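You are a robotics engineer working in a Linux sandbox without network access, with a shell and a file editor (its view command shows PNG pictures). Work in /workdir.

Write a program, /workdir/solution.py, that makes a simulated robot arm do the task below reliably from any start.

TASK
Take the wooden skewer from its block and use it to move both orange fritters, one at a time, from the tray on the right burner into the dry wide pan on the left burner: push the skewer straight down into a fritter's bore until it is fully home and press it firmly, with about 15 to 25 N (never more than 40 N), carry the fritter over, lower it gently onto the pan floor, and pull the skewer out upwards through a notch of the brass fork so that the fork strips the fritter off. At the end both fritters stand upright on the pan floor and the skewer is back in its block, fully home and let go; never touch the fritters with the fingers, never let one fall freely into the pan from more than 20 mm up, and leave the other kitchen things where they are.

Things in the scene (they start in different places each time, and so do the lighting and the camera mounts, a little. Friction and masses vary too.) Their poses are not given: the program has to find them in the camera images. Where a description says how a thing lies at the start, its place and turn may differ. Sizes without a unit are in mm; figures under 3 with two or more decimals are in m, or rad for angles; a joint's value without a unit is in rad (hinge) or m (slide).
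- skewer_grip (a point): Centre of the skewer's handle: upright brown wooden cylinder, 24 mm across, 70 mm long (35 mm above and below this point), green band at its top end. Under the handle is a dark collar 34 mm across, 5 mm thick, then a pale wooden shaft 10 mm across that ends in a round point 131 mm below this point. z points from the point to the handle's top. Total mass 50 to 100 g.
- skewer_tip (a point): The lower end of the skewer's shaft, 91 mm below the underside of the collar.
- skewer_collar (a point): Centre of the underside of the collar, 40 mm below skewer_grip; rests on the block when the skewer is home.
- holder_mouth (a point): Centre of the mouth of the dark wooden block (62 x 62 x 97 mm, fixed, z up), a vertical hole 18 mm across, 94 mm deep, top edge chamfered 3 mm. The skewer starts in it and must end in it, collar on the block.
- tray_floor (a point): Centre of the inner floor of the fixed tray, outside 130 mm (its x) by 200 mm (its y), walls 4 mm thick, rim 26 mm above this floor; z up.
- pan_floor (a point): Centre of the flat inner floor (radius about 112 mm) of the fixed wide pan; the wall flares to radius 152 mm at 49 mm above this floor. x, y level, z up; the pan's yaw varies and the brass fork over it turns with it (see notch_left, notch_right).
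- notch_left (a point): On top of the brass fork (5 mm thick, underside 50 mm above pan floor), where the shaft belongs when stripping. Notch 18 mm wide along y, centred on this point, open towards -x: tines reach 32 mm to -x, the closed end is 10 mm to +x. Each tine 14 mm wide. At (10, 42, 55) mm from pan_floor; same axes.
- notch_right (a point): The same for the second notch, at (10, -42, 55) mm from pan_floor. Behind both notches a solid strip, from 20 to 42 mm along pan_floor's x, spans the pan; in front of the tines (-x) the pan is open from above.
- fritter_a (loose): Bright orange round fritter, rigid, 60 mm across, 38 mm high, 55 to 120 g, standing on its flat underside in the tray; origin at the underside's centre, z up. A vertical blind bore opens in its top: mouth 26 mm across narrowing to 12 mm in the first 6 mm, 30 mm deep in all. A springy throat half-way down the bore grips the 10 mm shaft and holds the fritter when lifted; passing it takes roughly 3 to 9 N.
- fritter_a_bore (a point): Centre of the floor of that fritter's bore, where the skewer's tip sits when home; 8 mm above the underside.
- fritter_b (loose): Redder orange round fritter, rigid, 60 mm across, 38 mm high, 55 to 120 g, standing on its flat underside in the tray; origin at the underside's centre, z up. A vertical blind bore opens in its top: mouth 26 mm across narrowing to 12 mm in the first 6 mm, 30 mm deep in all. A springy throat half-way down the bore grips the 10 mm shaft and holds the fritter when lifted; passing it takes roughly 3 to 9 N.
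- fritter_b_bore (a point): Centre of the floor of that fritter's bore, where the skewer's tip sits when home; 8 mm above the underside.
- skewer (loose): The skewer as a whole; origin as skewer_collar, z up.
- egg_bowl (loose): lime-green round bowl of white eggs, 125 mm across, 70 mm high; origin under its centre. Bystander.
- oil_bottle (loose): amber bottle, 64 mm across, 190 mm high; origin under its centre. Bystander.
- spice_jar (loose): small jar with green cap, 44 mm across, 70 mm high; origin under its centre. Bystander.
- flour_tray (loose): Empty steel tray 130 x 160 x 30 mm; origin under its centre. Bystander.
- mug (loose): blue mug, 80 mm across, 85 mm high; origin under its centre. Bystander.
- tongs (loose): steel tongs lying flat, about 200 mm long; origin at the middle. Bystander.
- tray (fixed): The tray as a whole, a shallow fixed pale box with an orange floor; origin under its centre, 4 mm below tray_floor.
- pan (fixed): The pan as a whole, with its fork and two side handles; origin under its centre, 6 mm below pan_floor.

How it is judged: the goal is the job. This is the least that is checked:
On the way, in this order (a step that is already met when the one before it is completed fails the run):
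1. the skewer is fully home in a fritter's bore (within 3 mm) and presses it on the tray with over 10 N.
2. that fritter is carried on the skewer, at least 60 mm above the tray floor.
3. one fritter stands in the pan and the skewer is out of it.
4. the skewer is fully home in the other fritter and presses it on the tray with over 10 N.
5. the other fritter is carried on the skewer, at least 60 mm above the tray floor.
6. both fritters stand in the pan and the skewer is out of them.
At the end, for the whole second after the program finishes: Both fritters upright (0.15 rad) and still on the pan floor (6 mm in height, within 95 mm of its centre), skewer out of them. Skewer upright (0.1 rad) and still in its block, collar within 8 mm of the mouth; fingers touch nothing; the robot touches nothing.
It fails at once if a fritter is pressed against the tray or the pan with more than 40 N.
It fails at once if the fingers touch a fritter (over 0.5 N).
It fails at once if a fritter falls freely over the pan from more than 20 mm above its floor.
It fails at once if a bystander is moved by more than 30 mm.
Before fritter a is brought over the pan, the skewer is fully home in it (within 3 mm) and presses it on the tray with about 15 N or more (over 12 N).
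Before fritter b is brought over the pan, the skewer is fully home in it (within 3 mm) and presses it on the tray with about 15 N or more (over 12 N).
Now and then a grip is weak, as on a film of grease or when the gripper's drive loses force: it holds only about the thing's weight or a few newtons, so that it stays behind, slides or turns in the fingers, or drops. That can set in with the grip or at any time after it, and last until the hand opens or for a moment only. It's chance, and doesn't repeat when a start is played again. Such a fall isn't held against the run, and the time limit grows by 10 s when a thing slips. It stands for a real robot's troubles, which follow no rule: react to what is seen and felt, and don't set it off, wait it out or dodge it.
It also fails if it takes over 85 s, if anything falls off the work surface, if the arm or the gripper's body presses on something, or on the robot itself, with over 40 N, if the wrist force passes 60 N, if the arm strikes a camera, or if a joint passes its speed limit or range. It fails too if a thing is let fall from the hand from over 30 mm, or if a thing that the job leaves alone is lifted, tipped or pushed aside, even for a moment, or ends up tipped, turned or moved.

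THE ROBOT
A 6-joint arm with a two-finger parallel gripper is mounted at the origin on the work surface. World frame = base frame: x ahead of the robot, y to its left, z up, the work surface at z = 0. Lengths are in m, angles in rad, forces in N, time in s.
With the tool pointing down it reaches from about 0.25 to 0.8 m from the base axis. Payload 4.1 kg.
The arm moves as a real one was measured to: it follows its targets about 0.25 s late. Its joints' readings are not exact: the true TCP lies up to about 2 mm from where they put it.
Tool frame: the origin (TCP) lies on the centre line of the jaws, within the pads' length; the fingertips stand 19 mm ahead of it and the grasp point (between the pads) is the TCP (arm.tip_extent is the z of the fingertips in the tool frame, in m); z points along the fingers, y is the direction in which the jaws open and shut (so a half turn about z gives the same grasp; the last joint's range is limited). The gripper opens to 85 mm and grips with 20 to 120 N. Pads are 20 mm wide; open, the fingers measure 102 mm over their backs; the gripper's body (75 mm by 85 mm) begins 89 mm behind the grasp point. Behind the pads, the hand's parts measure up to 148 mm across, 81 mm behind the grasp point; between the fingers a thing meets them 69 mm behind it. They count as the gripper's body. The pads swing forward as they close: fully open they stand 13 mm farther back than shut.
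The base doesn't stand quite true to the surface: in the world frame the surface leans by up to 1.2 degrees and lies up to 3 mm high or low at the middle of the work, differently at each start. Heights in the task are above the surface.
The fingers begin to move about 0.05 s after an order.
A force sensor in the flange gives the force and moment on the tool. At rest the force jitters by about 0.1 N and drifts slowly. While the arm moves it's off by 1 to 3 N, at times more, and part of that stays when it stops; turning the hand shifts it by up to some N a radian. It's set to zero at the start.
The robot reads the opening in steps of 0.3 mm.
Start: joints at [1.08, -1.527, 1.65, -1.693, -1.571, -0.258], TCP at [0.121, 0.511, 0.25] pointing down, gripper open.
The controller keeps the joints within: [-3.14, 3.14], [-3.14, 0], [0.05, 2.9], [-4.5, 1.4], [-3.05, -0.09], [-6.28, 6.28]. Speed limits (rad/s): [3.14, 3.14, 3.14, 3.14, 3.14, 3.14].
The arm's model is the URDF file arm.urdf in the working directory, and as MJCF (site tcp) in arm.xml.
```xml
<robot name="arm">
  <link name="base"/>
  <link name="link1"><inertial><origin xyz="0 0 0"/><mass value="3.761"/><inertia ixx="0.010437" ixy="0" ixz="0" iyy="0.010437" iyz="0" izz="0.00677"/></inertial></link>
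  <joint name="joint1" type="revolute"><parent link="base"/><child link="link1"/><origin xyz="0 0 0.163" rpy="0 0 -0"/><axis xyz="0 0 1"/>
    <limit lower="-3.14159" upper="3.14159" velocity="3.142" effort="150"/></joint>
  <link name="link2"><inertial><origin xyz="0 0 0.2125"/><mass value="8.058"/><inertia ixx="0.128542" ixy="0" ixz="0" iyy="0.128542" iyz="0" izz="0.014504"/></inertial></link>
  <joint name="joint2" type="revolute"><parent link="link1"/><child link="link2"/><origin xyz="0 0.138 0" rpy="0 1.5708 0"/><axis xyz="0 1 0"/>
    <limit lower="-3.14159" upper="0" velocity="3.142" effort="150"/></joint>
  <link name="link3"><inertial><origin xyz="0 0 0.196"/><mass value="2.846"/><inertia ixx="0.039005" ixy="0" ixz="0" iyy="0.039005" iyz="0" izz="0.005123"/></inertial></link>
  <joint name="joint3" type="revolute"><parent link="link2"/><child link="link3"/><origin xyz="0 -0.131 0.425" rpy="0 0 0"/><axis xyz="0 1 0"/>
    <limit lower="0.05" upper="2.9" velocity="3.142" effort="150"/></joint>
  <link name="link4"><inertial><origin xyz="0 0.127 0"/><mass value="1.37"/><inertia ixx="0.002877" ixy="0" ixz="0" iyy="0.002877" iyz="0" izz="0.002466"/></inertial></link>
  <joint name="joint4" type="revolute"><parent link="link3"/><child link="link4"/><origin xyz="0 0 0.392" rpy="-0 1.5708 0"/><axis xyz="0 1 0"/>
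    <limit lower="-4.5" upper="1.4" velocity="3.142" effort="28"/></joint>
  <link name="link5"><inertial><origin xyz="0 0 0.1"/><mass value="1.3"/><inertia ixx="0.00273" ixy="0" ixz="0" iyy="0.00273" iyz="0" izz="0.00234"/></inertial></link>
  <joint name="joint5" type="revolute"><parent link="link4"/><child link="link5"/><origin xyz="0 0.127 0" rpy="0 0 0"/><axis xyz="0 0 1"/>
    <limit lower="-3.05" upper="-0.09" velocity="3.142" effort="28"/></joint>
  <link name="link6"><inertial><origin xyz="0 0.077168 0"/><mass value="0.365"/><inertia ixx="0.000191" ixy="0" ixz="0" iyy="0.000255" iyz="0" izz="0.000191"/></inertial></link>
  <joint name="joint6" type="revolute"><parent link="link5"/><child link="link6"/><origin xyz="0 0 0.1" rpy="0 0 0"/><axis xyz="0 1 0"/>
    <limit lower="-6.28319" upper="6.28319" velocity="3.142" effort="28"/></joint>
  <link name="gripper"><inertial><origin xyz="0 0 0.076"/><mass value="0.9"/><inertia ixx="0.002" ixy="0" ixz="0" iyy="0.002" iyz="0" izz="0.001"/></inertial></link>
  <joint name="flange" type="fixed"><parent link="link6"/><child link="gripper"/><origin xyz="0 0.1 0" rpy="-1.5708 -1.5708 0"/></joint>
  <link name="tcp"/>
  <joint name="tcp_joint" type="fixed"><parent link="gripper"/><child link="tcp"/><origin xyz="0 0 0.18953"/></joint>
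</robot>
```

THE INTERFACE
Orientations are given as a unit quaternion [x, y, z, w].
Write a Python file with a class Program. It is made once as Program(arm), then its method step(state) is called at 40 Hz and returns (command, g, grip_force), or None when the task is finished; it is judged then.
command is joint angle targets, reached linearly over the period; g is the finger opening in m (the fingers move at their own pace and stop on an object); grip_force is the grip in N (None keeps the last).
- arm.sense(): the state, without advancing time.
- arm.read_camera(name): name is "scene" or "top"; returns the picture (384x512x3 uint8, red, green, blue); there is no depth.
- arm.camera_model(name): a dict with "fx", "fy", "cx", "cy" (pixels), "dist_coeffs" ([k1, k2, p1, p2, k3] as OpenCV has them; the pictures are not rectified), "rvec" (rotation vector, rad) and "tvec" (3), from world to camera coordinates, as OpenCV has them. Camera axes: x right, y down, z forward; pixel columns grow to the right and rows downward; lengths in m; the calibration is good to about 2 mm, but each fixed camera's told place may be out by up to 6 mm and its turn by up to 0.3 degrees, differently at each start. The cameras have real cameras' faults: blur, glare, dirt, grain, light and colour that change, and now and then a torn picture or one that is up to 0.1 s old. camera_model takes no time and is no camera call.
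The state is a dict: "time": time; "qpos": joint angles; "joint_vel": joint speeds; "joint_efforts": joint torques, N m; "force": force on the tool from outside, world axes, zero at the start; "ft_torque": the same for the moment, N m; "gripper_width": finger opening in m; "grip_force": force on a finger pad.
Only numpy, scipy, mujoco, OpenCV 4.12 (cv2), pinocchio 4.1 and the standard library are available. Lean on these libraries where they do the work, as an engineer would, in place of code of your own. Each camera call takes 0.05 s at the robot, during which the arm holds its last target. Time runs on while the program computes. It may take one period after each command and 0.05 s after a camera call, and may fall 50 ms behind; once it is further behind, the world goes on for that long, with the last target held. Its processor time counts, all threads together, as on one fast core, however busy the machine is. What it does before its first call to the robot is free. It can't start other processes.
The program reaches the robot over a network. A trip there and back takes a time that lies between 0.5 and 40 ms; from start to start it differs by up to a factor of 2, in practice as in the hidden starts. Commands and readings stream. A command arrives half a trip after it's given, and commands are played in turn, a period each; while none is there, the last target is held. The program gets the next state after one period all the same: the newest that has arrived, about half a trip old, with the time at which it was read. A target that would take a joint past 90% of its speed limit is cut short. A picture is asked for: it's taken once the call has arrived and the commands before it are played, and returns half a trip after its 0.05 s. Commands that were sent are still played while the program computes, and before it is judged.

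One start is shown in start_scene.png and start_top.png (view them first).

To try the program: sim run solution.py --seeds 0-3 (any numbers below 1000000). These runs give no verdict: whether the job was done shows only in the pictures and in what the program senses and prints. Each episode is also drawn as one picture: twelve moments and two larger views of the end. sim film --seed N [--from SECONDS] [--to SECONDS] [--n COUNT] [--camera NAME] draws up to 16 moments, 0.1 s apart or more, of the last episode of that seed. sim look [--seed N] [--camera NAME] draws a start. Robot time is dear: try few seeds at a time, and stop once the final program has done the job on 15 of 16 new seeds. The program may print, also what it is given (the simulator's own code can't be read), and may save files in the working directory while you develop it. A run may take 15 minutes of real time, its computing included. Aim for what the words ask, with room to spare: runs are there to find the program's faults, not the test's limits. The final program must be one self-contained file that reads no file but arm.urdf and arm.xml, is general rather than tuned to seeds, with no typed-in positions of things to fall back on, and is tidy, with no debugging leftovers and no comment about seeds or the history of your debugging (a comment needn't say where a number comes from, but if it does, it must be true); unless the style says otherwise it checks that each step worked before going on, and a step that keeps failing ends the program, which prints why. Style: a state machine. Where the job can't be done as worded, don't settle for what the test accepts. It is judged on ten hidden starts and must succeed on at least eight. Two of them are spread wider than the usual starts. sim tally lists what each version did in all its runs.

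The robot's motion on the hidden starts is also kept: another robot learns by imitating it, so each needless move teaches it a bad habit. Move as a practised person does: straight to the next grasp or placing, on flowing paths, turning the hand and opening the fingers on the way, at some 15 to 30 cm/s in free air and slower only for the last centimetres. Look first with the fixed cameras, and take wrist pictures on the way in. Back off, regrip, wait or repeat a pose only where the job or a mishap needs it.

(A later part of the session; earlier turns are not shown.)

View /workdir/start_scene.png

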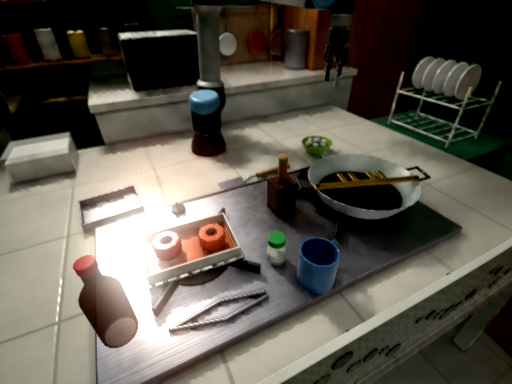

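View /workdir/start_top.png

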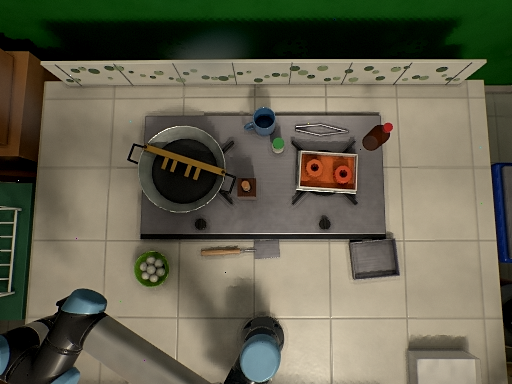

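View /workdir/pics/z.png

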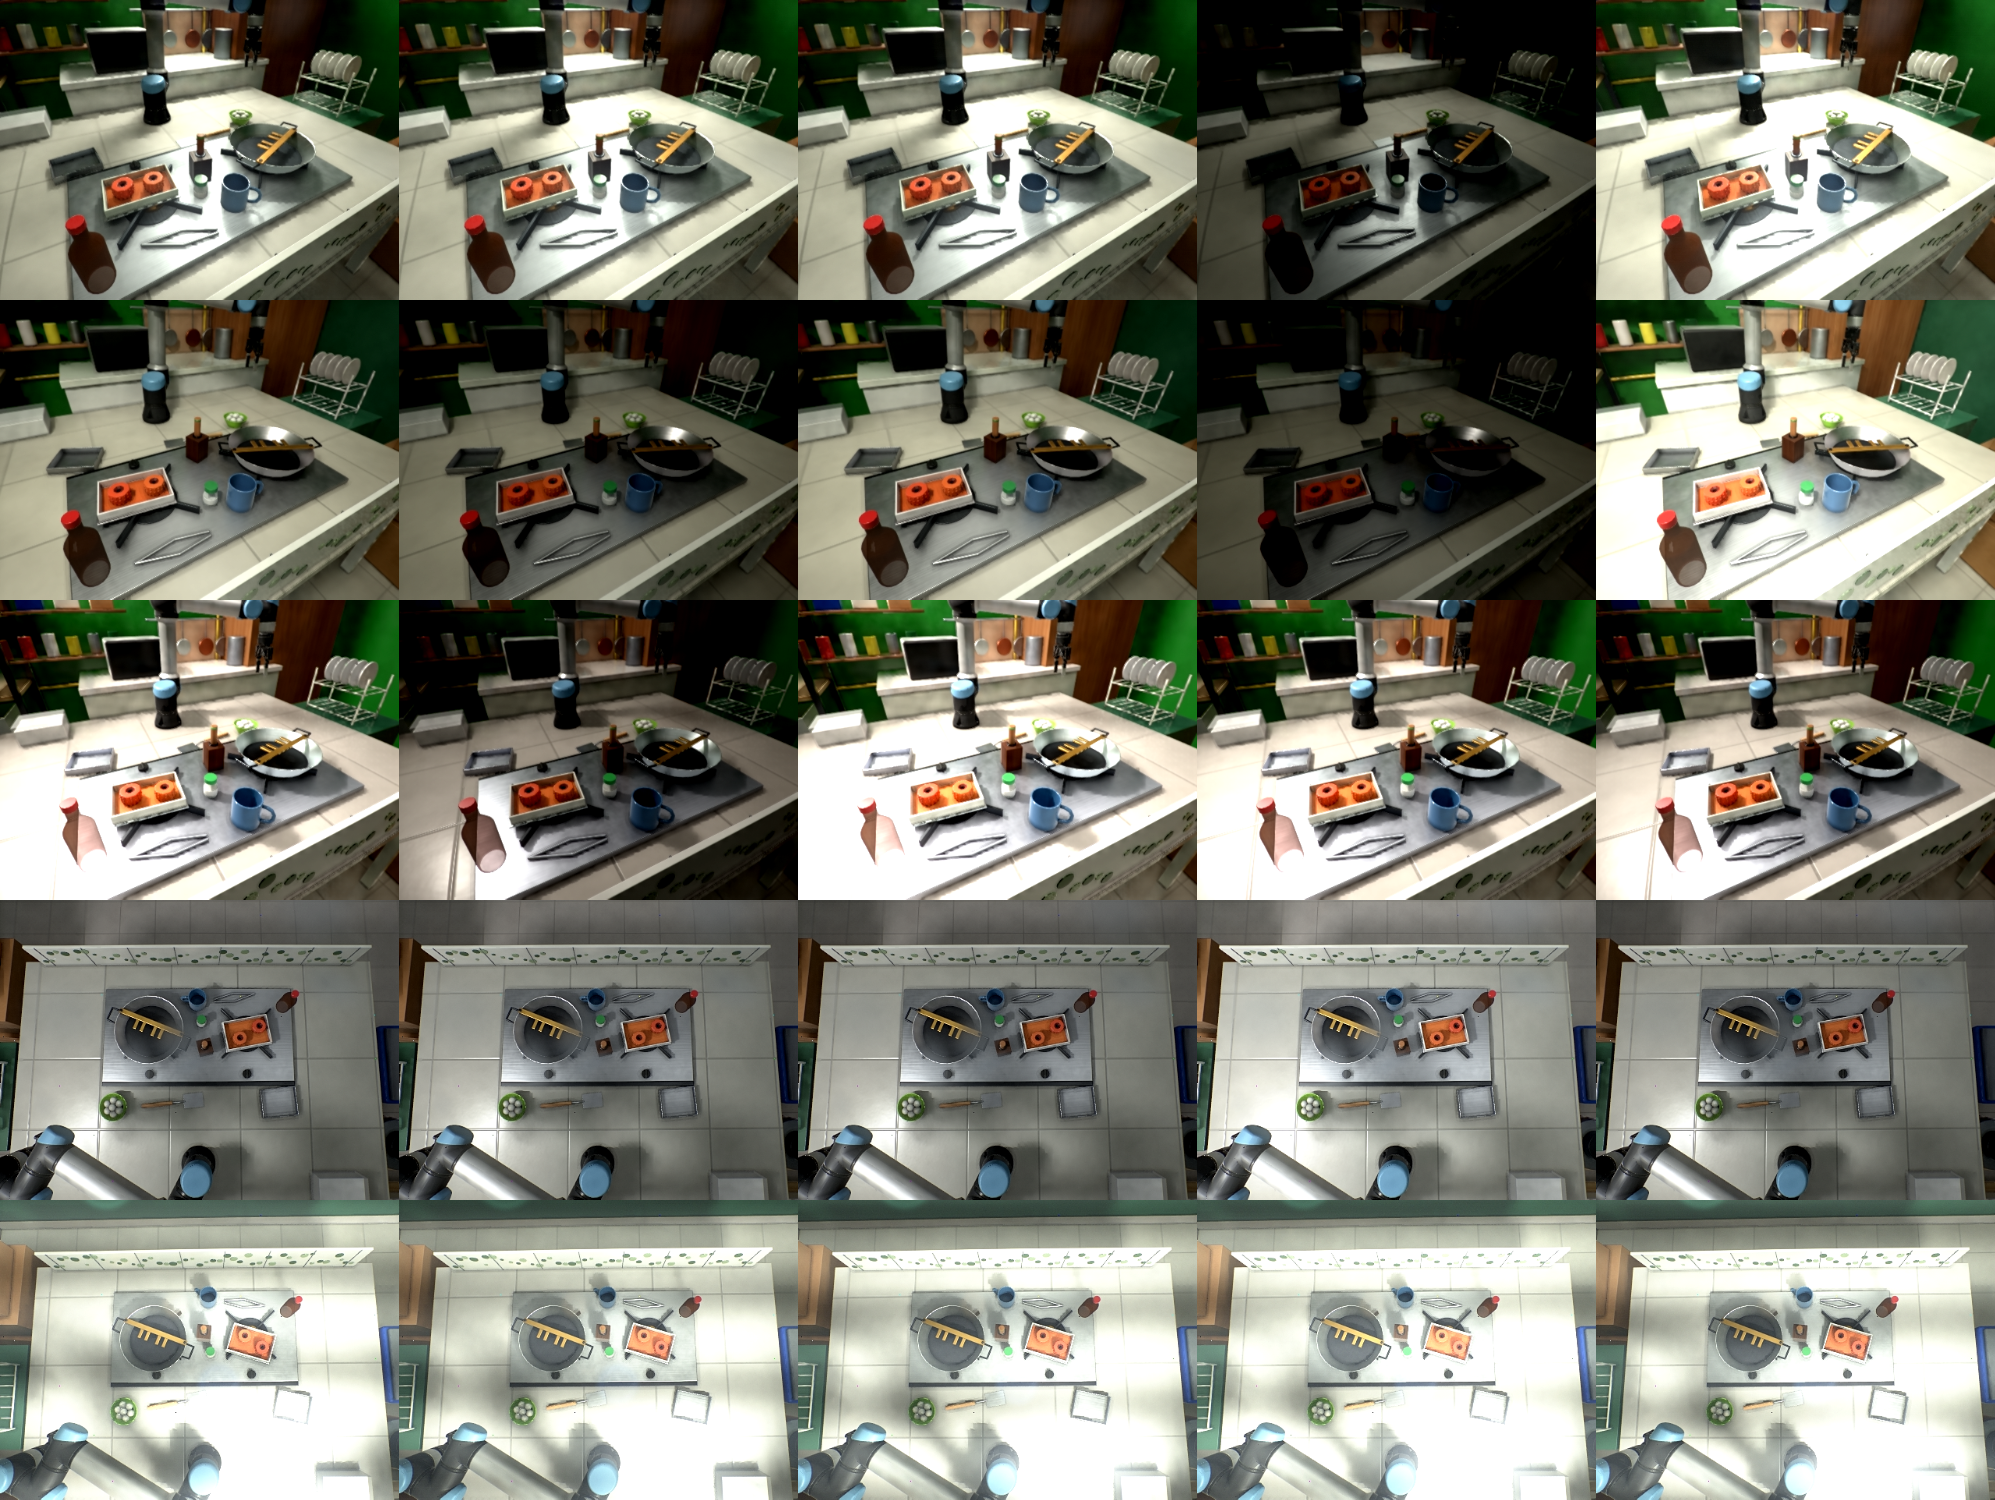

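```bash
cd /workdir; cat > vis.py <<'E'
import cv2
import numpy as np
from scipy.optimize import least_squares
from scipy.spatial.transform import Rotation

UP = np.array([0.0, 0.0, 1.0])

# Sizes of the things, in m.
HANDLE_RADIUS, HANDLE_TOP = 0.012, 0.075      # heights count from the collar's underside
COLLAR_RADIUS, COLLAR_THICKNESS = 0.017, 0.005
SHAFT_RADIUS, SHAFT_LENGTH = 0.005, 0.091
BLOCK_HALF, BLOCK_HEIGHT = 0.031, 0.097
FRITTER_RADIUS, FRITTER_HEIGHT = 0.030, 0.038
MOUTH_RADIUS, BORE_DEPTH = 0.013, 0.030
FORK_TOP, FORK_GAP = 0.055, 0.050             # above the pan floor
RIM_RADIUS, RIM_HEIGHT = 0.152, 0.049
NOTCH_X, NOTCH_Y, TINE_END_X = 0.010, 0.042, -0.022
STRIP_X = (0.020, 0.042)
TINES_Y = [(c + s * 0.016 - 0.007, c + s * 0.016 + 0.007) for c in (-NOTCH_Y, NOTCH_Y) for s in (-1, 1)]


class Failure(Exception):
    """A step did not work; the message says why."""


def unit(v):
    return v / np.linalg.norm(v)


def turn(yaw):
    return Rotation.from_rotvec(yaw * UP).as_matrix()


# ---------------------------------------------------------------- cameras

class Camera:
    """A fixed camera's told calibration, with a small correction of its pose."""

    def __init__(self, model):
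        self.matrix = np.array([[model["fx"], 0, model["cx"]], [0, model["fy"], model["cy"]], [0, 0, 1]])
        self.distortion = np.asarray(model["dist_coeffs"], float)
        self.told_rotation = Rotation.from_rotvec(model["rvec"]).as_matrix()
        self.told_centre = -self.told_rotation.T @ np.asarray(model["tvec"], float)
        self.correct(np.zeros(6))

    def correct(self, correction):
        self.correction = np.array(correction)
        self.centre = self.told_centre + correction[:3]
        self.rotation = self.told_rotation @ cv2.Rodrigues(self.correction[3:])[0]

    def project(self, points):
        points = np.asarray(points, float)
        local = (points.reshape(-1, 3) - self.centre) @ self.rotation.T
        pixels = cv2.projectPoints(local, np.zeros(3), np.zeros(3), self.matrix, self.distortion)[0]
        return pixels.reshape(points.shape[:-1] + (2,))

    def at_height(self, pixel, z):
        """The point at height z that is seen at this pixel."""
        xy = cv2.undistortPoints(np.reshape(pixel, (1, 1, 2)).astype(float), self.matrix, self.distortion).ravel()
        ray = self.rotation.T @ np.append(xy, 1.0)
        return self.centre + ray * (z - self.centre[2]) / ray[2]


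# An outline is a list of strokes: short runs of 3D points along an edge of a thing.
STROKE = np.linspace(0.0, 1.0, 5)[:, None]


def line(a, b, pieces=1):
    ends = np.linspace(np.asarray(a, float), np.asarray(b, float), pieces + 1)
    return [p + (0.1 + 0.8 * STROKE) * (q - p) for p, q in zip(ends, ends[1:])]


def arc(centre, radius, pieces, start=0.0, stop=2 * np.pi):
    bounds = np.linspace(start, stop, pieces + 1)
    angles = [a + (0.1 + 0.8 * STROKE) * (b - a) for a, b in zip(bounds, bounds[1:])]
    return [centre + radius * np.hstack([np.cos(t), np.sin(t), 0 * t]) for t in angles]


def bearing(point, eye):
    return np.arctan2(eye[1] - point[1], eye[0] - point[0])


def flanks(bottom, top, radius, eye, pieces):
    """The two straight sides of a cylinder as seen from eye."""
    side = radius * unit(np.cross(top - bottom, eye - bottom))
    return line(bottom + side, top + side, pieces) + line(bottom - side, top - side, pieces)


def fritter_outline(mouth, yaw, eye):
    return arc(mouth, MOUTH_RADIUS, 10) + arc(mouth, FRITTER_RADIUS, 10)


def fork_outline(floor, yaw, eye):
    z = FORK_TOP - 0.002
    strokes = line((STRIP_X[1], -0.13, z), (STRIP_X[1], 0.13, z), 8)
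    for s in (-1, 1):
        strokes += line((STRIP_X[0], s * 0.07, z), (STRIP_X[0], s * 0.13, z), 3)
    strokes += line((STRIP_X[0], -0.015, z), (STRIP_X[0], 0.015, z), 2)
    for sides in TINES_Y:
        strokes += line((TINE_END_X, sides[0], z), (TINE_END_X, sides[1], z))
        for y in sides:
            strokes += line((TINE_END_X, y, z), (STRIP_X[0] - 0.004, y, z), 2)
    return floor + np.array(strokes) @ turn(yaw).T


def block_outline(mouth, yaw, eye):
    normals = [turn(yaw + k * np.pi / 2)[:, 0] for k in range(4)]
    facing = [n @ (eye - mouth) > BLOCK_HALF for n in normals]
    strokes = []
    for k, n in enumerate(normals):
        along = normals[(k + 1) % 4]
        a, b = mouth + BLOCK_HALF * (n - along), mouth + BLOCK_HALF * (n + along)
        strokes += line(a, b, 3)
        if eye[2] - mouth[2] < np.linalg.norm((eye - mouth)[:2]):
            if facing[k]:
                strokes += line(a - BLOCK_HEIGHT * UP, b - BLOCK_HEIGHT * UP, 2)
            if facing[k] != facing[(k + 1) % 4]:
                strokes += line(b, b - BLOCK_HEIGHT * UP, 4)
    return strokes


def handle_outline(top, yaw, eye):
    """The handle of the upright skewer, from the centre of its top."""
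    away = bearing(top, eye) + np.pi
    return (arc(top, HANDLE_RADIUS, 4, away - np.pi / 2, away + np.pi / 2)
            + arc(top, HANDLE_RADIUS, 2, away + np.pi / 2, away + 3 * np.pi / 2)
            + flanks(top - 0.06 * UP, top, HANDLE_RADIUS, eye, 2))


def shifts_around(reach, step, centre=(0.0, 0.0)):
    ticks = np.arange(-reach, reach + step / 2, step)
    return np.stack(np.meshgrid(ticks, ticks), -1).reshape(-1, 2) + centre


class Picture:
    """The mean of some frames of one camera, and how well outlines fit its edges."""

    def __init__(self, camera, frames):
        self.camera = camera
        image = np.mean(frames, axis=0, dtype=np.float32)
        self.image = image * (128 / np.maximum(np.median(image[::4, ::4], axis=(0, 1)), 20)).astype(np.float32)
        soft = cv2.GaussianBlur(np.sqrt(self.image + 10), (0, 0), 0.6)
        self.slopes = [cv2.Sobel(soft, cv2.CV_32F, dx, 1 - dx, ksize=1) for dx in (1, 0)]

    def fit(self, outline, shifts):
        """The mean colour step across the outline, for each shift of it in the picture."""
        pixels = self.camera.project(outline)
        along = np.gradient(pixels, axis=1)
        along /= np.linalg.norm(along, axis=-1, keepdims=True) + 1e-9
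        where = (pixels.reshape(1, -1, 2) + np.reshape(shifts, (-1, 1, 2))).astype(np.float32)
        du, dv = (cv2.remap(s, where, None, cv2.INTER_CUBIC).reshape(-1, *pixels.shape[:2], 3) for s in self.slopes)
        step = (du * along[..., 1:] - dv * along[..., :1]).mean(axis=2)
        return np.sqrt(np.linalg.norm(step, axis=-1) + 0.2).mean(axis=1)

    def best_shift(self, outline, shifts):
        coarse = shifts[np.argmax(self.fit(outline, shifts))]
        fine = shifts_around(0.6, 0.15, coarse)
        scores = self.fit(outline, fine)
        return fine[np.argmax(scores)], scores.max()

    def locate(self, shape, point, yaw, shifts):
        """The pixel at which the shape's reference point is seen, and how well the shape fits there."""
        shift, score = self.best_shift(shape(point, yaw, self.camera.centre), shifts)
        return self.camera.project(point) + shift, score


class PlanView:
    """The top picture redrawn on a level grid over the arm's reach, for finding things by colour."""

    CELL, HEIGHT, CORNER, SHAPE = 0.004, 0.10, np.array([0.16, -0.56]), (180, 280)

    def __init__(self, picture):
        self.camera = picture.camera
        cells = np.stack(np.meshgrid(*(np.arange(0, n + 1, 4) for n in self.SHAPE), indexing="ij"), -1)
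        nodes = self.camera.project(self.point(cells)).astype(np.float32)
        rows, columns = np.indices(self.SHAPE, dtype=np.float32) / 4
        where = cv2.remap(nodes, columns, rows, cv2.INTER_LINEAR)
        self.red, green, blue = cv2.split(cv2.remap(picture.image, where, None, cv2.INTER_LINEAR))
        total = self.red + green + blue + 40
        self.warmth = (self.red - blue) / total
        self.yellowness = (np.minimum(self.red, green) - blue) / total - 0.5 * np.abs(self.red - green) / total
        self.redness = (self.red - green) / total
        self.points = self.point(np.moveaxis(np.indices(self.SHAPE), 0, -1))

    def point(self, cells):
        xy = self.CORNER + self.CELL * np.asarray(cells)
        return np.concatenate([xy, np.full(xy.shape[:-1] + (1,), self.HEIGHT)], -1)

    def distance_to(self, point):
        return np.linalg.norm(self.points - point, axis=-1)

    def mean_over(self, layer, inside, reach, yaw=0.0):
        """The layer's mean over a region, given as inside(x, y), laid at each cell."""
        n = int(reach / self.CELL) + 1
        x, y = np.mgrid[-n:n + 1, -n:n + 1] * self.CELL
        c, s = np.cos(yaw), np.sin(yaw)
        kernel = inside(c * x + s * y, c * y - s * x).astype(np.float32)
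        return cv2.filter2D(layer, -1, kernel / kernel.sum(), borderType=cv2.BORDER_REPLICATE)

    def ring(self, layer, inner, outer):
        return self.mean_over(layer, lambda x, y: (np.hypot(x, y) >= inner) & (np.hypot(x, y) <= outer), outer)

    def peak(self, scores):
        cell = np.unravel_index(np.argmax(scores), scores.shape)
        return self.points[cell], scores[cell]

    def bores(self):
        """Dark spots with orange all round them, best first."""
        around = np.min([self.mean_over(self.red * np.clip(self.redness / 0.08, 0, 1),
                                        lambda x, y: np.hypot(x - 0.021, y) < 0.007, 0.03, yaw)
                         for yaw in np.arange(8) * np.pi / 4], axis=0)
        scores = (around - self.ring(self.red, 0, 0.009)) / (around + 30)
        while True:
            point, score = self.peak(scores)
            yield point, score
            scores[self.distance_to(point) < 0.05] = -1

    def fork(self):
        def brass(x, y):
            tines = np.any([(y > a) & (y < b) for a, b in TINES_Y], axis=0) & (x > TINE_END_X)
            return (x < STRIP_X[1]) & (np.abs(y) < 0.14) & (tines | (x > STRIP_X[0]))

        def beside(x, y):
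            return (x > -0.035) & (x < 0.06) & (np.abs(y) < 0.12) & ~brass(x, y)

        layer = np.clip(self.yellowness, 0, 0.1)
        found = []
        for yaw in np.radians(np.arange(-90, 91, 4)):
            scores = self.mean_over(layer, brass, 0.15, yaw) - self.mean_over(layer, beside, 0.15, yaw)
            found.append(self.peak(scores) + (yaw,))
        return max(found, key=lambda f: f[1])

    def blocks(self, taken):
        """Small brown patches away from the taken places, best first."""
        layer = np.clip(self.redness, 0, 0.05)
        scores = self.ring(layer, 0, 0.032) - 1.5 * self.ring(layer, 0.046, 0.058)
        for point, radius in taken:
            scores[self.distance_to(point) < radius] = -1
        while True:
            point, score = self.peak(scores)
            yield point, score
            scores[self.distance_to(point) < 0.07] = -1


class Landmark:
    """A thing's reference point and yaw, with the pixel at which each camera sees that point."""

    def __init__(self, shape, point, yaw=0.0):
        self.shape, self.point, self.yaw = shape, np.array(point), yaw
        self.pixels, self.scores = {}, {}

    def fit_from_above(self, top, yaws, reach):
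        shifts = shifts_around(reach, 0.75)
        eye = top.camera.centre
        yaws = self.yaw + np.asarray(yaws)
        self.yaw = yaws[np.argmax([top.fit(self.shape(self.point, y, eye), shifts).max() for y in yaws])]
        self.pixels["top"], self.scores["top"] = top.locate(self.shape, self.point, self.yaw, shifts)
        self.point = top.camera.at_height(self.pixels["top"], self.point[2])

    def fit_height(self, top, scene, heights):
        """Slide the thing along the top camera's ray until it fits the scene picture."""
        points = [top.camera.at_height(self.pixels["top"], z) for z in heights]
        shifts = np.array([(u, v) for u in np.arange(-6.0, 6.5) for v in (-1.0, 0.0, 1.0)])
        scores = np.array([scene.fit(self.shape(p, self.yaw, scene.camera.centre), shifts) for p in points])
        i, j = np.unravel_index(np.argmax(scores), scores.shape)
        self.point = points[i]
        self.pixels["scene"], self.scores["scene"] = scene.locate(self.shape, self.point, self.yaw, shifts[j:j + 1])


def survey(top, scene):
    """Find the fritters' mouths, the pan floor, the block's mouth and the handle's top."""
    plan = PlanView(top)
    heights = np.arange(0.05, 0.16, 0.007)
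    marks = {}
    bores = plan.bores()
    for name in ("fritter 1", "fritter 2"):
        point, score = next(bores)
        marks[name] = mark = Landmark(fritter_outline, point)
        mark.scores["c"] = score
        mark.fit_from_above(top, [0], 1.5)
        mark.fit_height(top, scene, heights)
        mark.fit_from_above(top, [0], 0.75)

    point, score, yaw = plan.fork()
    marks["pan"] = mark = Landmark(fork_outline, point - FORK_TOP * UP, yaw)
    mark.scores["c"] = score
    mark.fit_from_above(top, np.radians(np.arange(-3, 3.1, 1)), 1.5)
    mark.fit_height(top, scene, heights - FORK_TOP)
    mark.fit_from_above(top, np.radians(np.arange(-1, 1.1, 0.25)), 0.75)

    taken = [(point, RIM_RADIUS)] + [(marks[n].point, 0.08) for n in ("fritter 1", "fritter 2")]
    patches = plan.blocks(taken)
    point, score = next(patches)
    marks["block"] = mark = Landmark(block_outline, point)
    mark.scores["c"] = score
    mark.scores["c2"] = next(patches)[1]
    mark.fit_from_above(top, np.radians(np.arange(-45, 45, 5)), 3)
    mark.fit_height(top, scene, heights)
    mark.fit_from_above(top, np.radians(np.arange(-3, 3.1, 1.5)), 0.75)

    marks["handle"] = handle = Landmark(handle_outline, mark.point + HANDLE_TOP * UP)
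    handle.fit_from_above(top, [0], 1.5)
    offset = mark.pixels["scene"] - scene.camera.project(mark.point)
    handle.pixels["scene"], handle.scores["scene"] = scene.locate(handle_outline, handle.point, 0, shifts_around(1.5, 0.75, offset))
    return marks
E
cat > tv.py <<'E'
import pickle,sys,time
from vis import *
cv2.setNumThreads(1)
np.set_printoptions(precision=1,suppress=True,linewidth=200)
tiles=[]
for i in range(20):
    d=pickle.load(open(f'data/s{i}.pkl','rb'))
    t=time.process_time()
    P={n:Picture(Camera(d['cam'][n]),d['img'][n][:4]) for n in('top','scene')}
    m=survey(P['top'],P['scene'])
    print(i,'t %.2f'%(time.process_time()-t))
    for k,l in m.items(): print('   ',k,l.point*1e3,'%.1f'%np.degrees(l.yaw),l.pixels['scene']-P['scene'].camera.project(l.point),{a:round(float(b),3) for a,b in l.scores.items()})
    row=[]
    for n,(x0,x1,y0,y1),f in (('top',(130,370,120,230),4),('scene',(110,430,140,287),3)):
        im=cv2.resize(np.clip(P[n].image[y0:y1,x0:x1,::-1],0,255).astype('uint8'),None,fx=f,fy=f,interpolation=cv2.INTER_CUBIC)[:440]
        c=P[n].camera
        for l in m.values():
            px=c.project(l.shape(l.point,l.yaw,c.centre))+l.pixels[n]-c.project(l.point)
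            for p in px[:,::2].reshape(-1,2):
                q=((p-[x0,y0]+.5)*f-.5).round().astype(int); cv2.circle(im,tuple(map(int,q)),0,(255,255,0),2)
        row.append(im)
    tiles.append(np.hstack(row))
for k in range(5): cv2.imwrite(f'pics/v{k}.png',np.vstack(tiles[k*4:k*4+4]))
E
python tv.py
```

View /workdir/pics/v0.png

```text
0 t 1.79
    fritter 1 [ 551.5 -189.6   78. ] 0.0 [-3.3  1.1] {'c': 0.595, 'top': 2.345, 'scene': 2.848}
    fritter 2 [ 535.2 -276.8   78. ] 0.0 [-3.7  1.3] {'c': 0.581, 'top': 2.261, 'scene': 2.608}
    pan [578.6 257.3  44. ] 20.5 [-1.2  0.3] {'c': 0.074, 'top': 3.086, 'scene': 2.838}
    block [554.1 -28.  106. ] -11.5 [-2.8 -0.2] {'c': 0.049, 'c2': 0.034, 'top': 1.98, 'scene': 2.823}
    handle [553.7 -27.  181. ] 0.0 [-2.7 -0.1] {'top': 2.578, 'scene': 2.699}
1 t 1.90
    fritter 1 [ 607.3 -268.6   92. ] 0.0 [-2.7 -1. ] {'c': 0.608, 'top': 2.293, 'scene': 2.16}
    fritter 2 [ 553.7 -182.1   99. ] 0.0 [-2.3  1. ] {'c': 0.583, 'top': 2.419, 'scene': 2.384}
    pan [591.7 212.2  65. ] -22.2 [-1.4 -1.1] {'c': 0.066, 'top': 3.189, 'scene': 2.079}
    block [512.9 -29.8 127. ] 15.0 [-1.5 -0.4] {'c': 0.049, 'c2': 0.034, 'top': 1.999, 'scene': 2.526}
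    handle [512.4 -29.8 202. ] 0.0 [-2.   0.5] {'top': 2.807, 'scene': 1.843}
2 t 2.21
    fritter 1 [ 584.8 -181.    85. ] 0.0 [-0.4 -1.2] {'c': 0.636, 'top': 2.532, 'scene': 2.116}
    fritter 2 [ 554.  -269.1   85. ] 0.0 [-0.2 -0.8] {'c': 0.604, 'top': 2.299, 'scene': 1.94}
    pan [633.5 182.4  58. ] -19.0 [-1.9 -0.4] {'c': 0.077, 'top': 3.87, 'scene': 2.533}
    block [585.2 -50.  120. ] 0.0 [-1.1  0.6] {'c': 0.045, 'c2': 0.033, 'top': 1.978, 'scene': 1.586}
    handle [585.2 -50.  195. ] 0.0 [-0.6  1.2] {'top': 2.512, 'scene': 1.984}
3 t 1.98
    fritter 1 [ 520.4 -288.9   85. ] 0.0 [1.7 0.3] {'c': 0.617, 'top': 2.368, 'scene': 1.763}
    fritter 2 [ 557.1 -204.7   85. ] 0.0 [1.7 0.2] {'c': 0.586, 'top': 2.634, 'scene': 1.902}
    pan [555.5 208.5  51. ] 3.5 [ 0.9 -0.1] {'c': 0.074, 'top': 3.068, 'scene': 2.068}
    block [487.4 -46.2 113. ] 3.5 [1.6 0.3] {'c': 0.047, 'c2': 0.033, 'top': 2.136, 'scene': 1.643}
    handle [485.9 -44.8 188. ] 0.0 [0.8 0.5] {'top': 2.425, 'scene': 1.978}
4 t 1.58
    fritter 1 [ 572.1 -200.7   92. ] 0.0 [-0.1  0.9] {'c': 0.586, 'top': 2.467, 'scene': 2.858}
    fritter 2 [ 546.3 -284.7   92. ] 0.0 [-0.5  1. ] {'c': 0.582, 'top': 2.419, 'scene': 2.871}
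    pan [603. 223.  58.] -19.5 [0.6 0.6] {'c': 0.073, 'top': 3.345, 'scene': 2.644}
    block [462.2 -32.9 120. ] -11.5 [-0.2 -0.7] {'c': 0.05, 'c2': 0.034, 'top': 2.502, 'scene': 2.534}
    handle [459.4 -33.  195. ] 0.0 [ 0.4 -0.8] {'top': 3.003, 'scene': 2.396}
5 t 1.90
    fritter 1 [ 514.  -281.2   78. ] 0.0 [-0.9 -0.1] {'c': 0.585, 'top': 2.166, 'scene': 2.457}
    fritter 2 [ 559.4 -205.2   78. ] 0.0 [-0.6 -0.8] {'c': 0.546, 'top': 2.413, 'scene': 2.628}
    pan [597.5 237.6  58. ] -10.2 [0.2 0.7] {'c': 0.077, 'top': 3.207, 'scene': 2.882}
    block [562.8 -59.2 113. ] 18.5 [ 0.  -0.2] {'c': 0.039, 'c2': 0.029, 'top': 2.348, 'scene': 2.899}
    handle [561.4 -59.2 188. ] 0.0 [-0.4  0.3] {'top': 2.717, 'scene': 2.107}
6 t 2.08
    fritter 1 [ 574.3 -272.    85. ] 0.0 [ 1.7 -0.4] {'c': 0.623, 'top': 2.444, 'scene': 2.42}
    fritter 2 [ 602.6 -191.5   85. ] 0.0 [ 0.8 -0.3] {'c': 0.621, 'top': 2.483, 'scene': 2.42}
    pan [580.9 215.2  51. ] -5.8 [ 1.  -0.8] {'c': 0.085, 'top': 3.034, 'scene': 2.142}
    block [ 690.3 -394.4  127. ] 41.5 [-2.7  1. ] {'c': 0.026, 'c2': 0.02, 'top': 2.342, 'scene': 1.391}
    handle [ 697.2 -401.3  202. ] 0.0 [-0.6 -1.1] {'top': 2.284, 'scene': 1.146}
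7 t 1.80
    fritter 1 [ 534.1 -181.7   85. ] 0.0 [ 1.2 -1.1] {'c': 0.637, 'top': 2.362, 'scene': 2.417}
    fritter 2 [ 549.3 -274.4   85. ] 0.0 [ 1.4 -0.8] {'c': 0.6, 'top': 2.319, 'scene': 2.291}
    pan [585.2 241.4  58. ] -12.8 [ 1.7 -0.1] {'c': 0.075, 'top': 3.296, 'scene': 2.191}
    block [431.8 -27.7 113. ] -13.5 [ 1.2 -1.2] {'c': 0.05, 'c2': 0.034, 'top': 2.529, 'scene': 2.386}
    handle [433.3 -29.5 188. ] 0.0 [ 1.3 -1.9] {'top': 2.747, 'scene': 2.325}
8 t 1.75
    fritter 1 [ 568.4 -290.6   85. ] 0.0 [2.  1.5] {'c': 0.69, 'top': 2.687, 'scene': 2.531}
    fritter 2 [ 598.5 -196.9   78. ] 0.0 [ 1.8 -1.2] {'c': 0.663, 'top': 2.723, 'scene': 2.369}
    pan [573.2 248.3  44. ] 13.0 [0.3 0.3] {'c': 0.088, 'top': 3.355, 'scene': 2.479}
    block [490.   26.4 106. ] -6.5 [ 1.3 -0.7] {'c': 0.05, 'c2': 0.034, 'top': 3.054, 'scene': 2.176}
    handle [488.6  25.4 181. ] 0.0 [ 2.1 -0.8] {'top': 3.097, 'scene': 2.001}
9 t 1.62
    fritter 1 [ 598.1 -249.6   92. ] 0.0 [-1.9 -0.3] {'c': 0.531, 'top': 1.969, 'scene': 2.325}
    fritter 2 [ 543.6 -175.5   92. ] 0.0 [-1.7  0. ] {'c': 0.527, 'top': 2.275, 'scene': 2.646}
    pan [608.9 215.2  58. ] 12.8 [-2.1  0.4] {'c': 0.072, 'top': 2.884, 'scene': 2.858}
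    block [493.   16.5 120. ] 8.0 [-2.  -0.6] {'c': 0.049, 'c2': 0.034, 'top': 2.22, 'scene': 2.958}
    handle [493.5  17.4 195. ] 0.0 [-2.3  0.3] {'top': 2.631, 'scene': 2.523}
10 t 1.68
    fritter 1 [ 545.3 -212.6   85. ] 0.0 [1.6 0. ] {'c': 0.636, 'top': 2.514, 'scene': 2.798}
    fritter 2 [ 576.9 -296.3   85. ] 0.0 [1.8 0.1] {'c': 0.612, 'top': 2.301, 'scene': 2.426}
    pan [608.1 207.7  58. ] -16.2 [2.  0.7] {'c': 0.081, 'top': 3.549, 'scene': 2.937}
    block [485.6 -26.2 120. ] -13.0 [1.3 0.2] {'c': 0.049, 'c2': 0.035, 'top': 2.264, 'scene': 2.511}
    handle [484.2 -26.2 195. ] 0.0 [1.9 1.1] {'top': 3.049, 'scene': 2.569}
11 t 1.77
    fritter 1 [ 561.7 -187.1   78. ] 0.0 [-1.1 -1.1] {'c': 0.37, 'top': 1.844, 'scene': 2.842}
    fritter 2 [ 508.1 -265.1   78. ] 0.0 [-0.8 -0.9] {'c': 0.368, 'top': 1.687, 'scene': 3.028}
    pan [550.5 225.8  44. ] -21.5 [-0.7 -0. ] {'c': 0.056, 'top': 2.402, 'scene': 2.474}
    block [576.4  -3.  106. ] -6.5 [-0.9 -1.4] {'c': 0.042, 'c2': 0.032, 'top': 1.918, 'scene': 2.048}
    handle [573.9  -2.5 181. ] 0.0 [-0.2 -1. ] {'top': 1.948, 'scene': 2.337}
12 t 1.66
    fritter 1 [ 571.4 -206.6   85. ] 0.0 [-0.8 -0.2] {'c': 0.601, 'top': 2.418, 'scene': 1.824}
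    fritter 2 [ 518.7 -291.7   85. ] 0.0 [-0.6 -0.1] {'c': 0.587, 'top': 2.538, 'scene': 1.976}
    pan [566.5 252.2  44. ] -15.0 [-1.4 -0. ] {'c': 0.075, 'top': 3.689, 'scene': 1.597}
    block [485.8 -11.4 106. ] 6.5 [-0.7 -1.3] {'c': 0.049, 'c2': 0.034, 'top': 2.689, 'scene': 1.915}
    handle [483.9 -11.9 181. ] 0.0 [-0.4 -1.5] {'top': 2.459, 'scene': 1.962}
13 t 1.65
    fritter 1 [ 553.6 -161.9   92. ] 0.0 [-1.4  1.2] {'c': 0.631, 'top': 2.547, 'scene': 2.339}
    fritter 2 [ 501.1 -247.2  120. ] 0.0 [ 6.4 -0.6] {'c': 0.612, 'top': 2.242, 'scene': 2.234}
    pan [607.4 244.9  58. ] -11.0 [-2.1  1. ] {'c': 0.066, 'top': 3.124, 'scene': 2.525}
    block [450.   -2.4 120. ] 1.5 [-1.4  0.8] {'c': 0.049, 'c2': 0.035, 'top': 2.677, 'scene': 2.186}
    handle [450.9  -1.9 195. ] 0.0 [-1.9  1.3] {'top': 2.471, 'scene': 2.342}
14 t 1.69
    fritter 1 [ 545.8 -188.7   85. ] 0.0 [-0.8 -0.7] {'c': 0.581, 'top': 2.156, 'scene': 2.094}
    fritter 2 [ 582.3 -274.3   85. ] 0.0 [-1.3 -1.3] {'c': 0.557, 'top': 2.122, 'scene': 1.897}
    pan [596.7 224.1  51. ] 17.0 [-1.3  0.2] {'c': 0.074, 'top': 3.427, 'scene': 2.251}
    block [575.1 -53.9 113. ] -5.0 [-0.9 -0.7] {'c': 0.038, 'c2': 0.033, 'top': 2.432, 'scene': 1.628}
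    handle [578.  -54.8 188. ] 0.0 [-1.7 -2.4] {'top': 1.918, 'scene': 1.634}
15 t 1.91
    fritter 1 [ 575.1 -195.9   78. ] 0.0 [-2.1 -0.5] {'c': 0.568, 'top': 2.363, 'scene': 2.49}
    fritter 2 [ 563.5 -294.2   78. ] 0.0 [-2.  -0.2] {'c': 0.547, 'top': 2.305, 'scene': 2.381}
    pan [591.3 242.7  51. ] -21.0 [-1.3  0.1] {'c': 0.078, 'top': 3.456, 'scene': 2.444}
    block [445.4  17.5 113. ] 21.5 [-1.   0.4] {'c': 0.05, 'c2': 0.035, 'top': 3.078, 'scene': 2.638}
    handle [445.   14.7 188. ] 0.0 [-0.8  0.8] {'top': 2.805, 'scene': 2.437}
16 t 1.63
    fritter 1 [ 556.6 -219.    85. ] 0.0 [ 4.5 -0.3] {'c': 0.588, 'top': 2.463, 'scene': 2.095}
    fritter 2 [ 563.7 -314.1   85. ] 0.0 [ 5.3 -0.7] {'c': 0.57, 'top': 2.501, 'scene': 1.965}
    pan [581.7 216.6  51. ] -7.0 [3.4 0.9] {'c': 0.083, 'top': 3.276, 'scene': 2.336}
    block [461.4  -9.3 113. ] -16.5 [ 3.3 -0.4] {'c': 0.05, 'c2': 0.035, 'top': 2.368, 'scene': 1.933}
    handle [460.   -8.3 188. ] 0.0 [3.5 0.2] {'top': 2.817, 'scene': 2.026}
17 t 1.80
    fritter 1 [ 543.1 -194.6   78. ] 0.0 [-1.3  1.2] {'c': 0.625, 'top': 2.575, 'scene': 2.355}
    fritter 2 [ 559.5 -288.9   71. ] 0.0 [-2.2 -0.8] {'c': 0.584, 'top': 2.506, 'scene': 2.039}
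    pan [594.9 213.5  51. ] -6.3 [ 0.4 -0.1] {'c': 0.078, 'top': 3.515, 'scene': 1.896}
    block [418.3  52.1 106. ] 16.5 [-0.4 -1. ] {'c': 0.05, 'c2': 0.032, 'top': 2.148, 'scene': 2.372}
    handle [418.3  49.7 181. ] 0.0 [-0.4  1.1] {'top': 2.708, 'scene': 2.471}
18 t 2.00
    fritter 1 [ 584.1 -191.5   85. ] 0.0 [0.3 0.2] {'c': 0.514, 'top': 2.145, 'scene': 2.969}
    fritter 2 [ 607.9 -275.    85. ] 0.0 [-0.   0.1] {'c': 0.486, 'top': 2.137, 'scene': 2.732}
    pan [574.3 238.6  51. ] -19.2 [ 0. -0.] {'c': 0.082, 'top': 2.87, 'scene': 2.259}
    block [618.6   4.5 120. ] 10.0 [-0.   0.8] {'c': 0.049, 'c2': 0.035, 'top': 1.975, 'scene': 2.32}
    handle [614.2   3.4 195. ] 0.0 [1.5 1.1] {'top': 2.342, 'scene': 2.16}
19 t 1.89
    fritter 1 [ 541.7 -166.3   92. ] 0.0 [-2.7  0.8] {'c': 0.603, 'top': 2.429, 'scene': 2.082}
    fritter 2 [ 549.8 -268.    92. ] 0.0 [-2.7  1. ] {'c': 0.544, 'top': 2.416, 'scene': 2.072}
    pan [576.  249.4  58. ] -20.0 [-2.3 -0.2] {'c': 0.083, 'top': 3.435, 'scene': 2.193}
    block [511.5 -22.3 120. ] 6.5 [-2.8 -0.2] {'c': 0.049, 'c2': 0.036, 'top': 2.456, 'scene': 1.745}
    handle [510.5 -23.7 195. ] 0.0 [-2.2  0.6] {'top': 2.862, 'scene': 2.165}
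```

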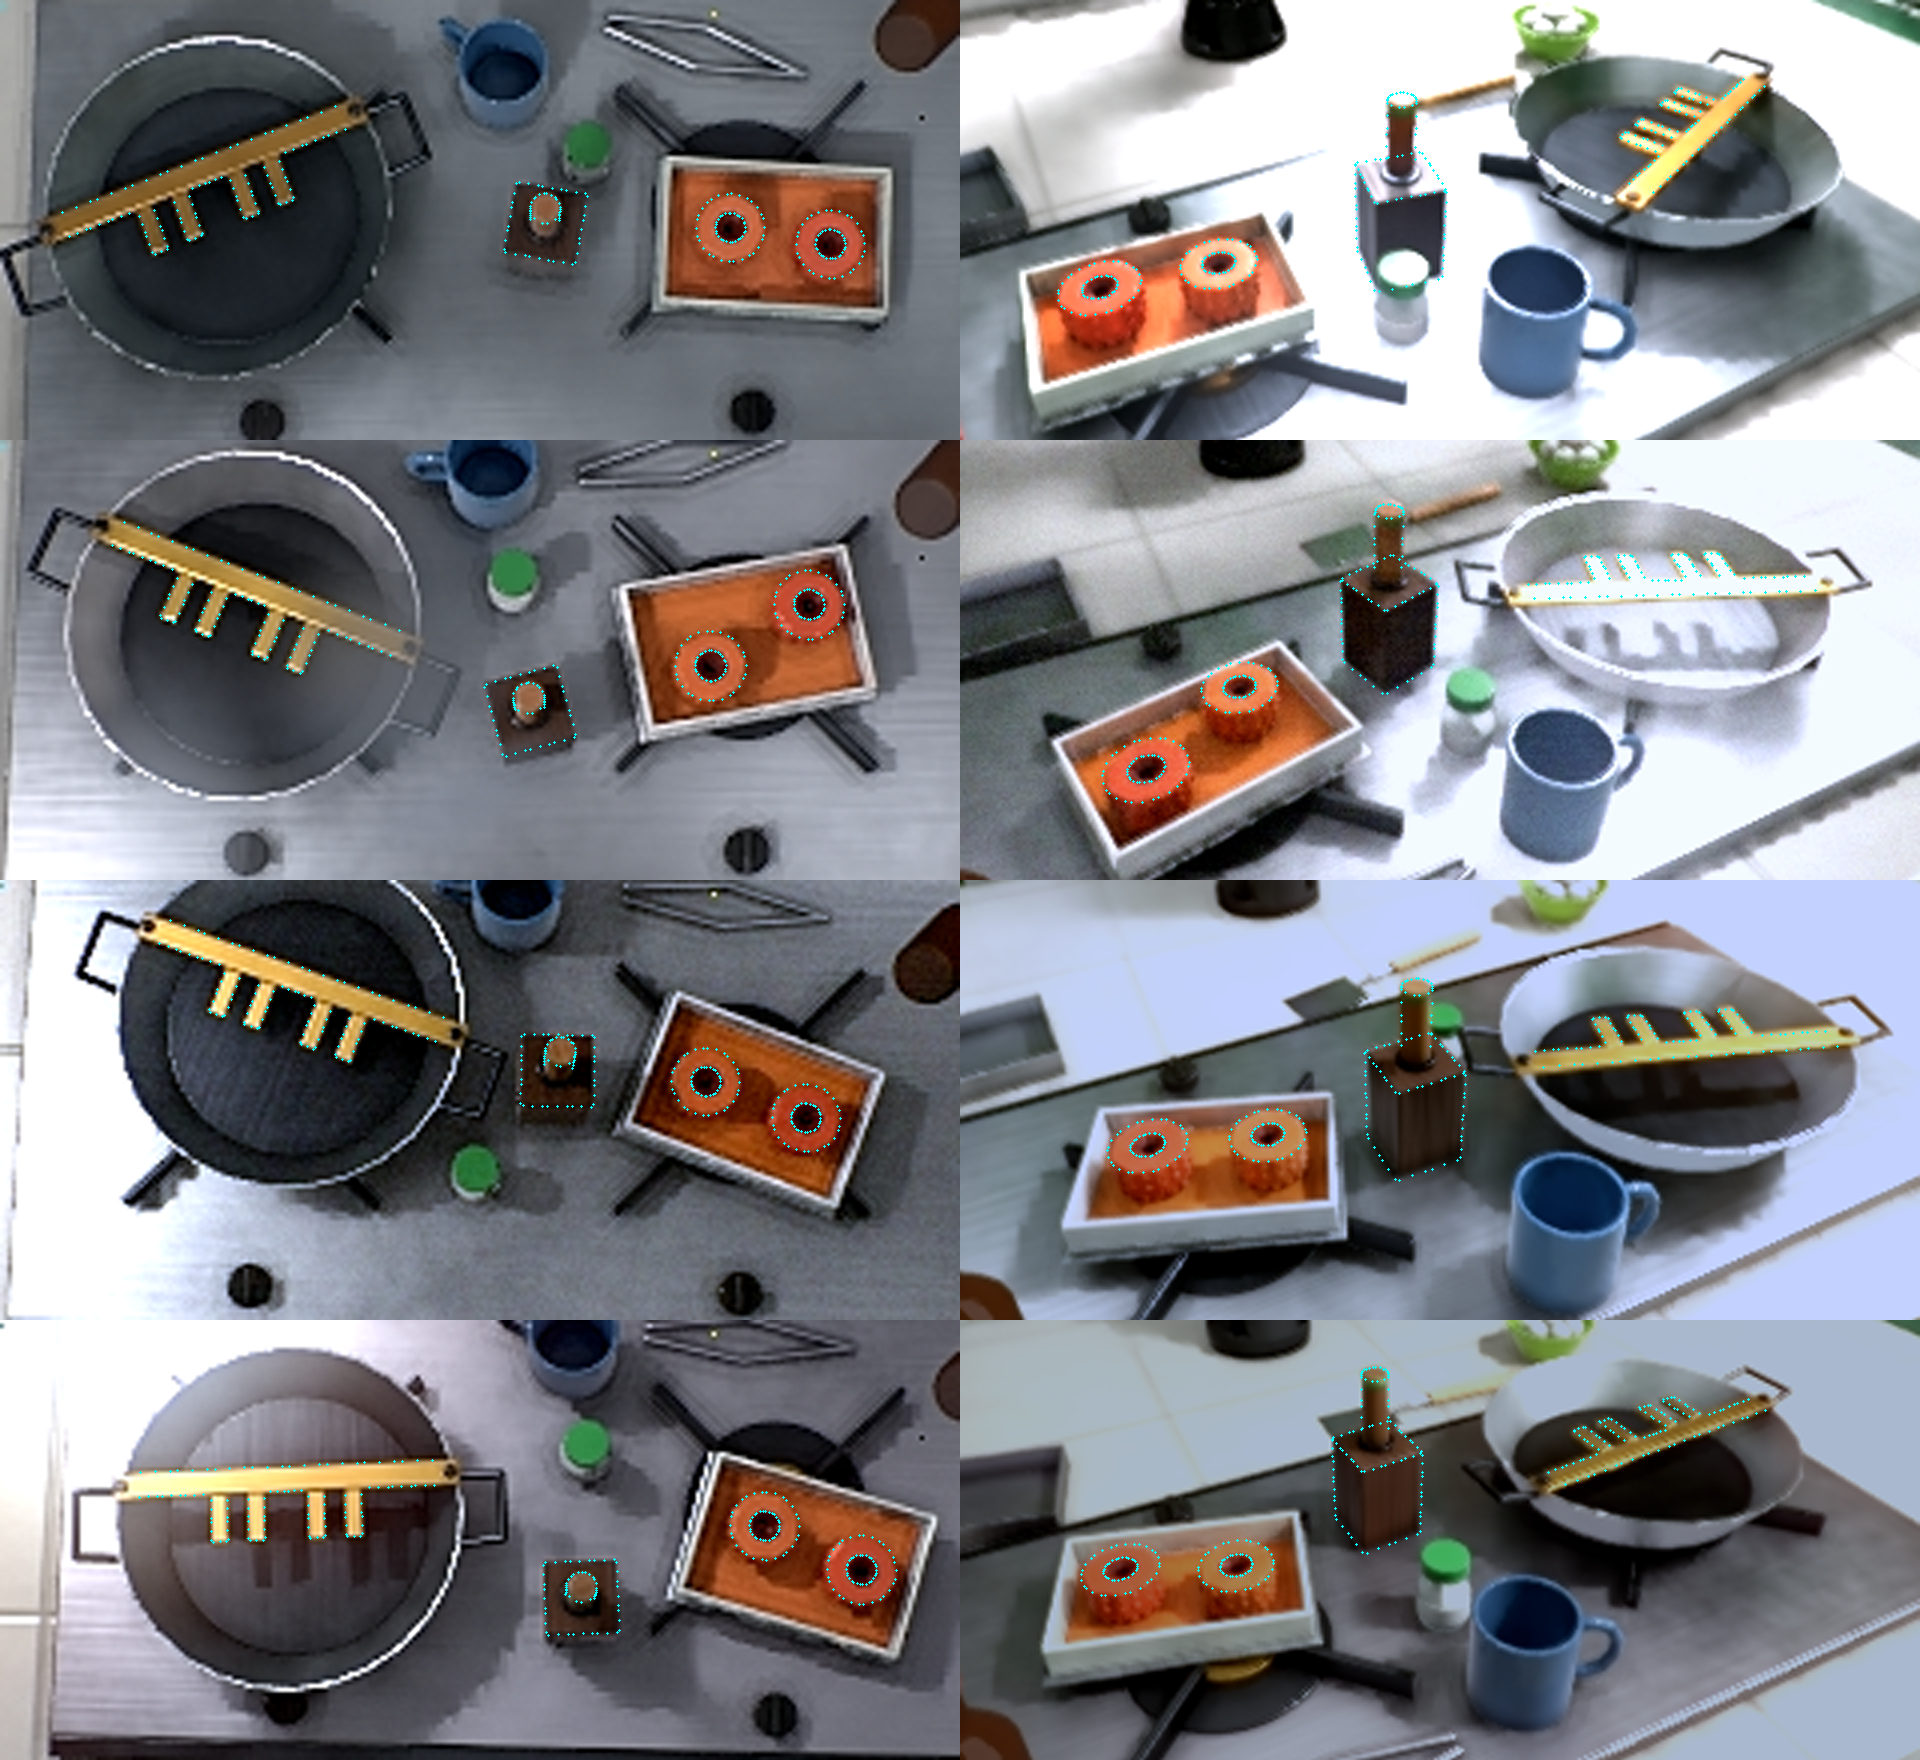

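```bash
cd /workdir; cat > kin.py <<'E'
import mujoco
class Kinematics:
    def __init__(self):
        self.model = mujoco.MjModel.from_xml_path("arm.xml")
        self.data = mujoco.MjData(self.model)
        self.site = self.data.site("tcp")
        self.jacobian = np.zeros((6, 6))

    def forward(self, joints):
        self.data.qpos[:] = joints
        mujoco.mj_kinematics(self.model, self.data)
        return self.site.xpos.copy(), self.site.xmat.reshape(3, 3).copy()

    def inverse(self, position, rotation, joints):
        for _ in range(3):
            p, r = self.forward(joints)
            mujoco.mj_comPos(self.model, self.data)
            mujoco.mj_jacSite(self.model, self.data, self.jacobian[:3], self.jacobian[3:], self.site.id)
            error = np.append(position - p, cv2.Rodrigues(rotation @ r.T)[0])
            joints = joints + np.linalg.solve(self.jacobian, error)
        return joints
E
cat vis.py kin.py > probe.py; cat >> probe.py <<'E'
import pickle,time
def down(yaw): return turn(yaw)@np.diag([1.,-1,-1])
class Program:
    def __init__(s,arm):
        s.arm=arm;s.k=Kinematics();s.g=s.run();s.log=[];s.pics=[];s.w=.085;s.tag=''
    def step(s,st):
        s.st=st
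        if not s.log:
            s.q=st['qpos'].copy();s.p,R=s.k.forward(s.q);s.yaw=np.arctan2(R[1,0],R[0,0]);print(R,s.yaw)
        try: next(s.g)
        except StopIteration:
            pickle.dump(dict(log=s.log,pics=s.pics,cam={n:s.arm.camera_model(n) for n in('top','scene')}),open('data/p_%f.pkl'%time.time(),'wb'));return None
        s.q=s.k.inverse(s.p,down(s.yaw),s.q)
        s.log.append(dict(st,cmd=s.p.copy(),tcp=s.k.forward(st['qpos'])[0],tag=s.tag,w=s.w))
        return s.q,s.w,80
    def go(s,p,T,yaw=None,wait=.6):
        p0,y0=s.p.copy(),s.yaw;yaw=y0 if yaw is None else yaw;n=int(T*40)
        for i in range(1,n+1):
            u=i/n;u=u**3*(10-15*u+6*u*u);s.p=p0+(p-p0)*u;s.yaw=y0+(yaw-y0)*u;yield
        for i in range(int(wait*40)):yield
    def snap(s):
        s.pics.append(dict(q=s.st['qpos'],tag=s.tag,img={n:[s.arm.read_camera(n) for _ in range(2)] for n in('top','scene')}))
    def run(s):
        P={n:Picture(Camera(s.arm.camera_model(n)),[s.arm.read_camera(n) for _ in range(4)]) for n in('top','scene')}
        m=survey(P['top'],P['scene']);print(s.arm.sense()['time'],{k:v.point for k,v in m.items()})
        yield
        y0=np.round(s.yaw/np.pi)*np.pi
        g=m['handle'].point-.04*UP
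        s.tag='over';yield from s.go(g+.09*UP,2.5,y0);s.snap()
        s.tag='down';yield from s.go(g,1);s.snap()
        s.tag='close';s.w=0;yield from s.go(g,.6);s.snap()
        s.tag='lift';yield from s.go(g+.12*UP,1);s.snap()
        f=m['fritter 1'].point+.131*UP
        s.tag='hover';yield from s.go(np.append(f[:2],g[2]+.12),1.2);s.snap()
        s.tag='hover2';yield from s.go(f+.02*UP,1.,y0+.6);s.snap()
        s.tag='hover3';yield from s.go(f+.02*UP,1.,y0+1.1);s.snap()
        s.tag='hover4';yield from s.go(f+.01*UP,1.2,y0);s.snap()
        s.tag='press';f0=s.st['force'].copy()
        while s.st['force'][2]-f0[2]<14 and s.p[2]>f[2]-.05:
            s.p=s.p-UP*(.015 if s.p[2]>f[2]-.02 else .004)/40;yield
        s.tag='hold';yield from s.go(s.p,.3);s.snap()
        s.tag='lift2';yield from s.go(s.p+.12*UP,1);s.snap()
        yield
E
sim run probe.py --seeds 4; ls data pics
```

```text
seed 4: ran (28.33 s, 0.64 s of it while the program computed)
  peaks (forces smoothed over 0.04 s; joint_speed as a share of its limit): {'wrist_N': 19.91, 'joint_speed': 0.49}
  printed:
    [[ 2.30695741e-01  9.73025936e-01 -4.58306343e-05]
     [ 9.73025931e-01 -2.30695745e-01 -1.01064991e-04]
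     [-1.08911790e-04 -2.12791327e-05 -9.99999994e-01]] 1.3380036747690047
    1.0667 {'fritter 1': array([ 0.57207596, -0.2011991 ,  0.092     ]), 'fritter 2': array([ 0.54630578, -0.28472195,  0.092     ]), 'pan': array([0.60304652, 0.22304136, 0.058     ]), 'block': array([ 0.46221578, -0.03292245,  0.12      ]), 'handle': array([ 0.45937059, -0.03295015,  0.195     ])}
seed 4 drawn, picture: /workdir/pics/film_21_4.png
1 run
data:
p_1799219079.466101.pkl
s0.pkl
s1.pkl
s10.pkl
s11.pkl
s12.pkl
s13.pkl
s14.pkl
s15.pkl
s16.pkl
s17.pkl
s18.pkl
s19.pkl
s2.pkl
s3.pkl
s4.pkl
s5.pkl
s6.pkl
s7.pkl
s8.pkl
s9.pkl

pics:
film_21_4.png
look_1.png
look_2.png
m_scene0.png
m_scene1.png
m_top0.png
m_top1.png
v0.png
v1.png
v2.png
v3.png
v4.png
z.png
```

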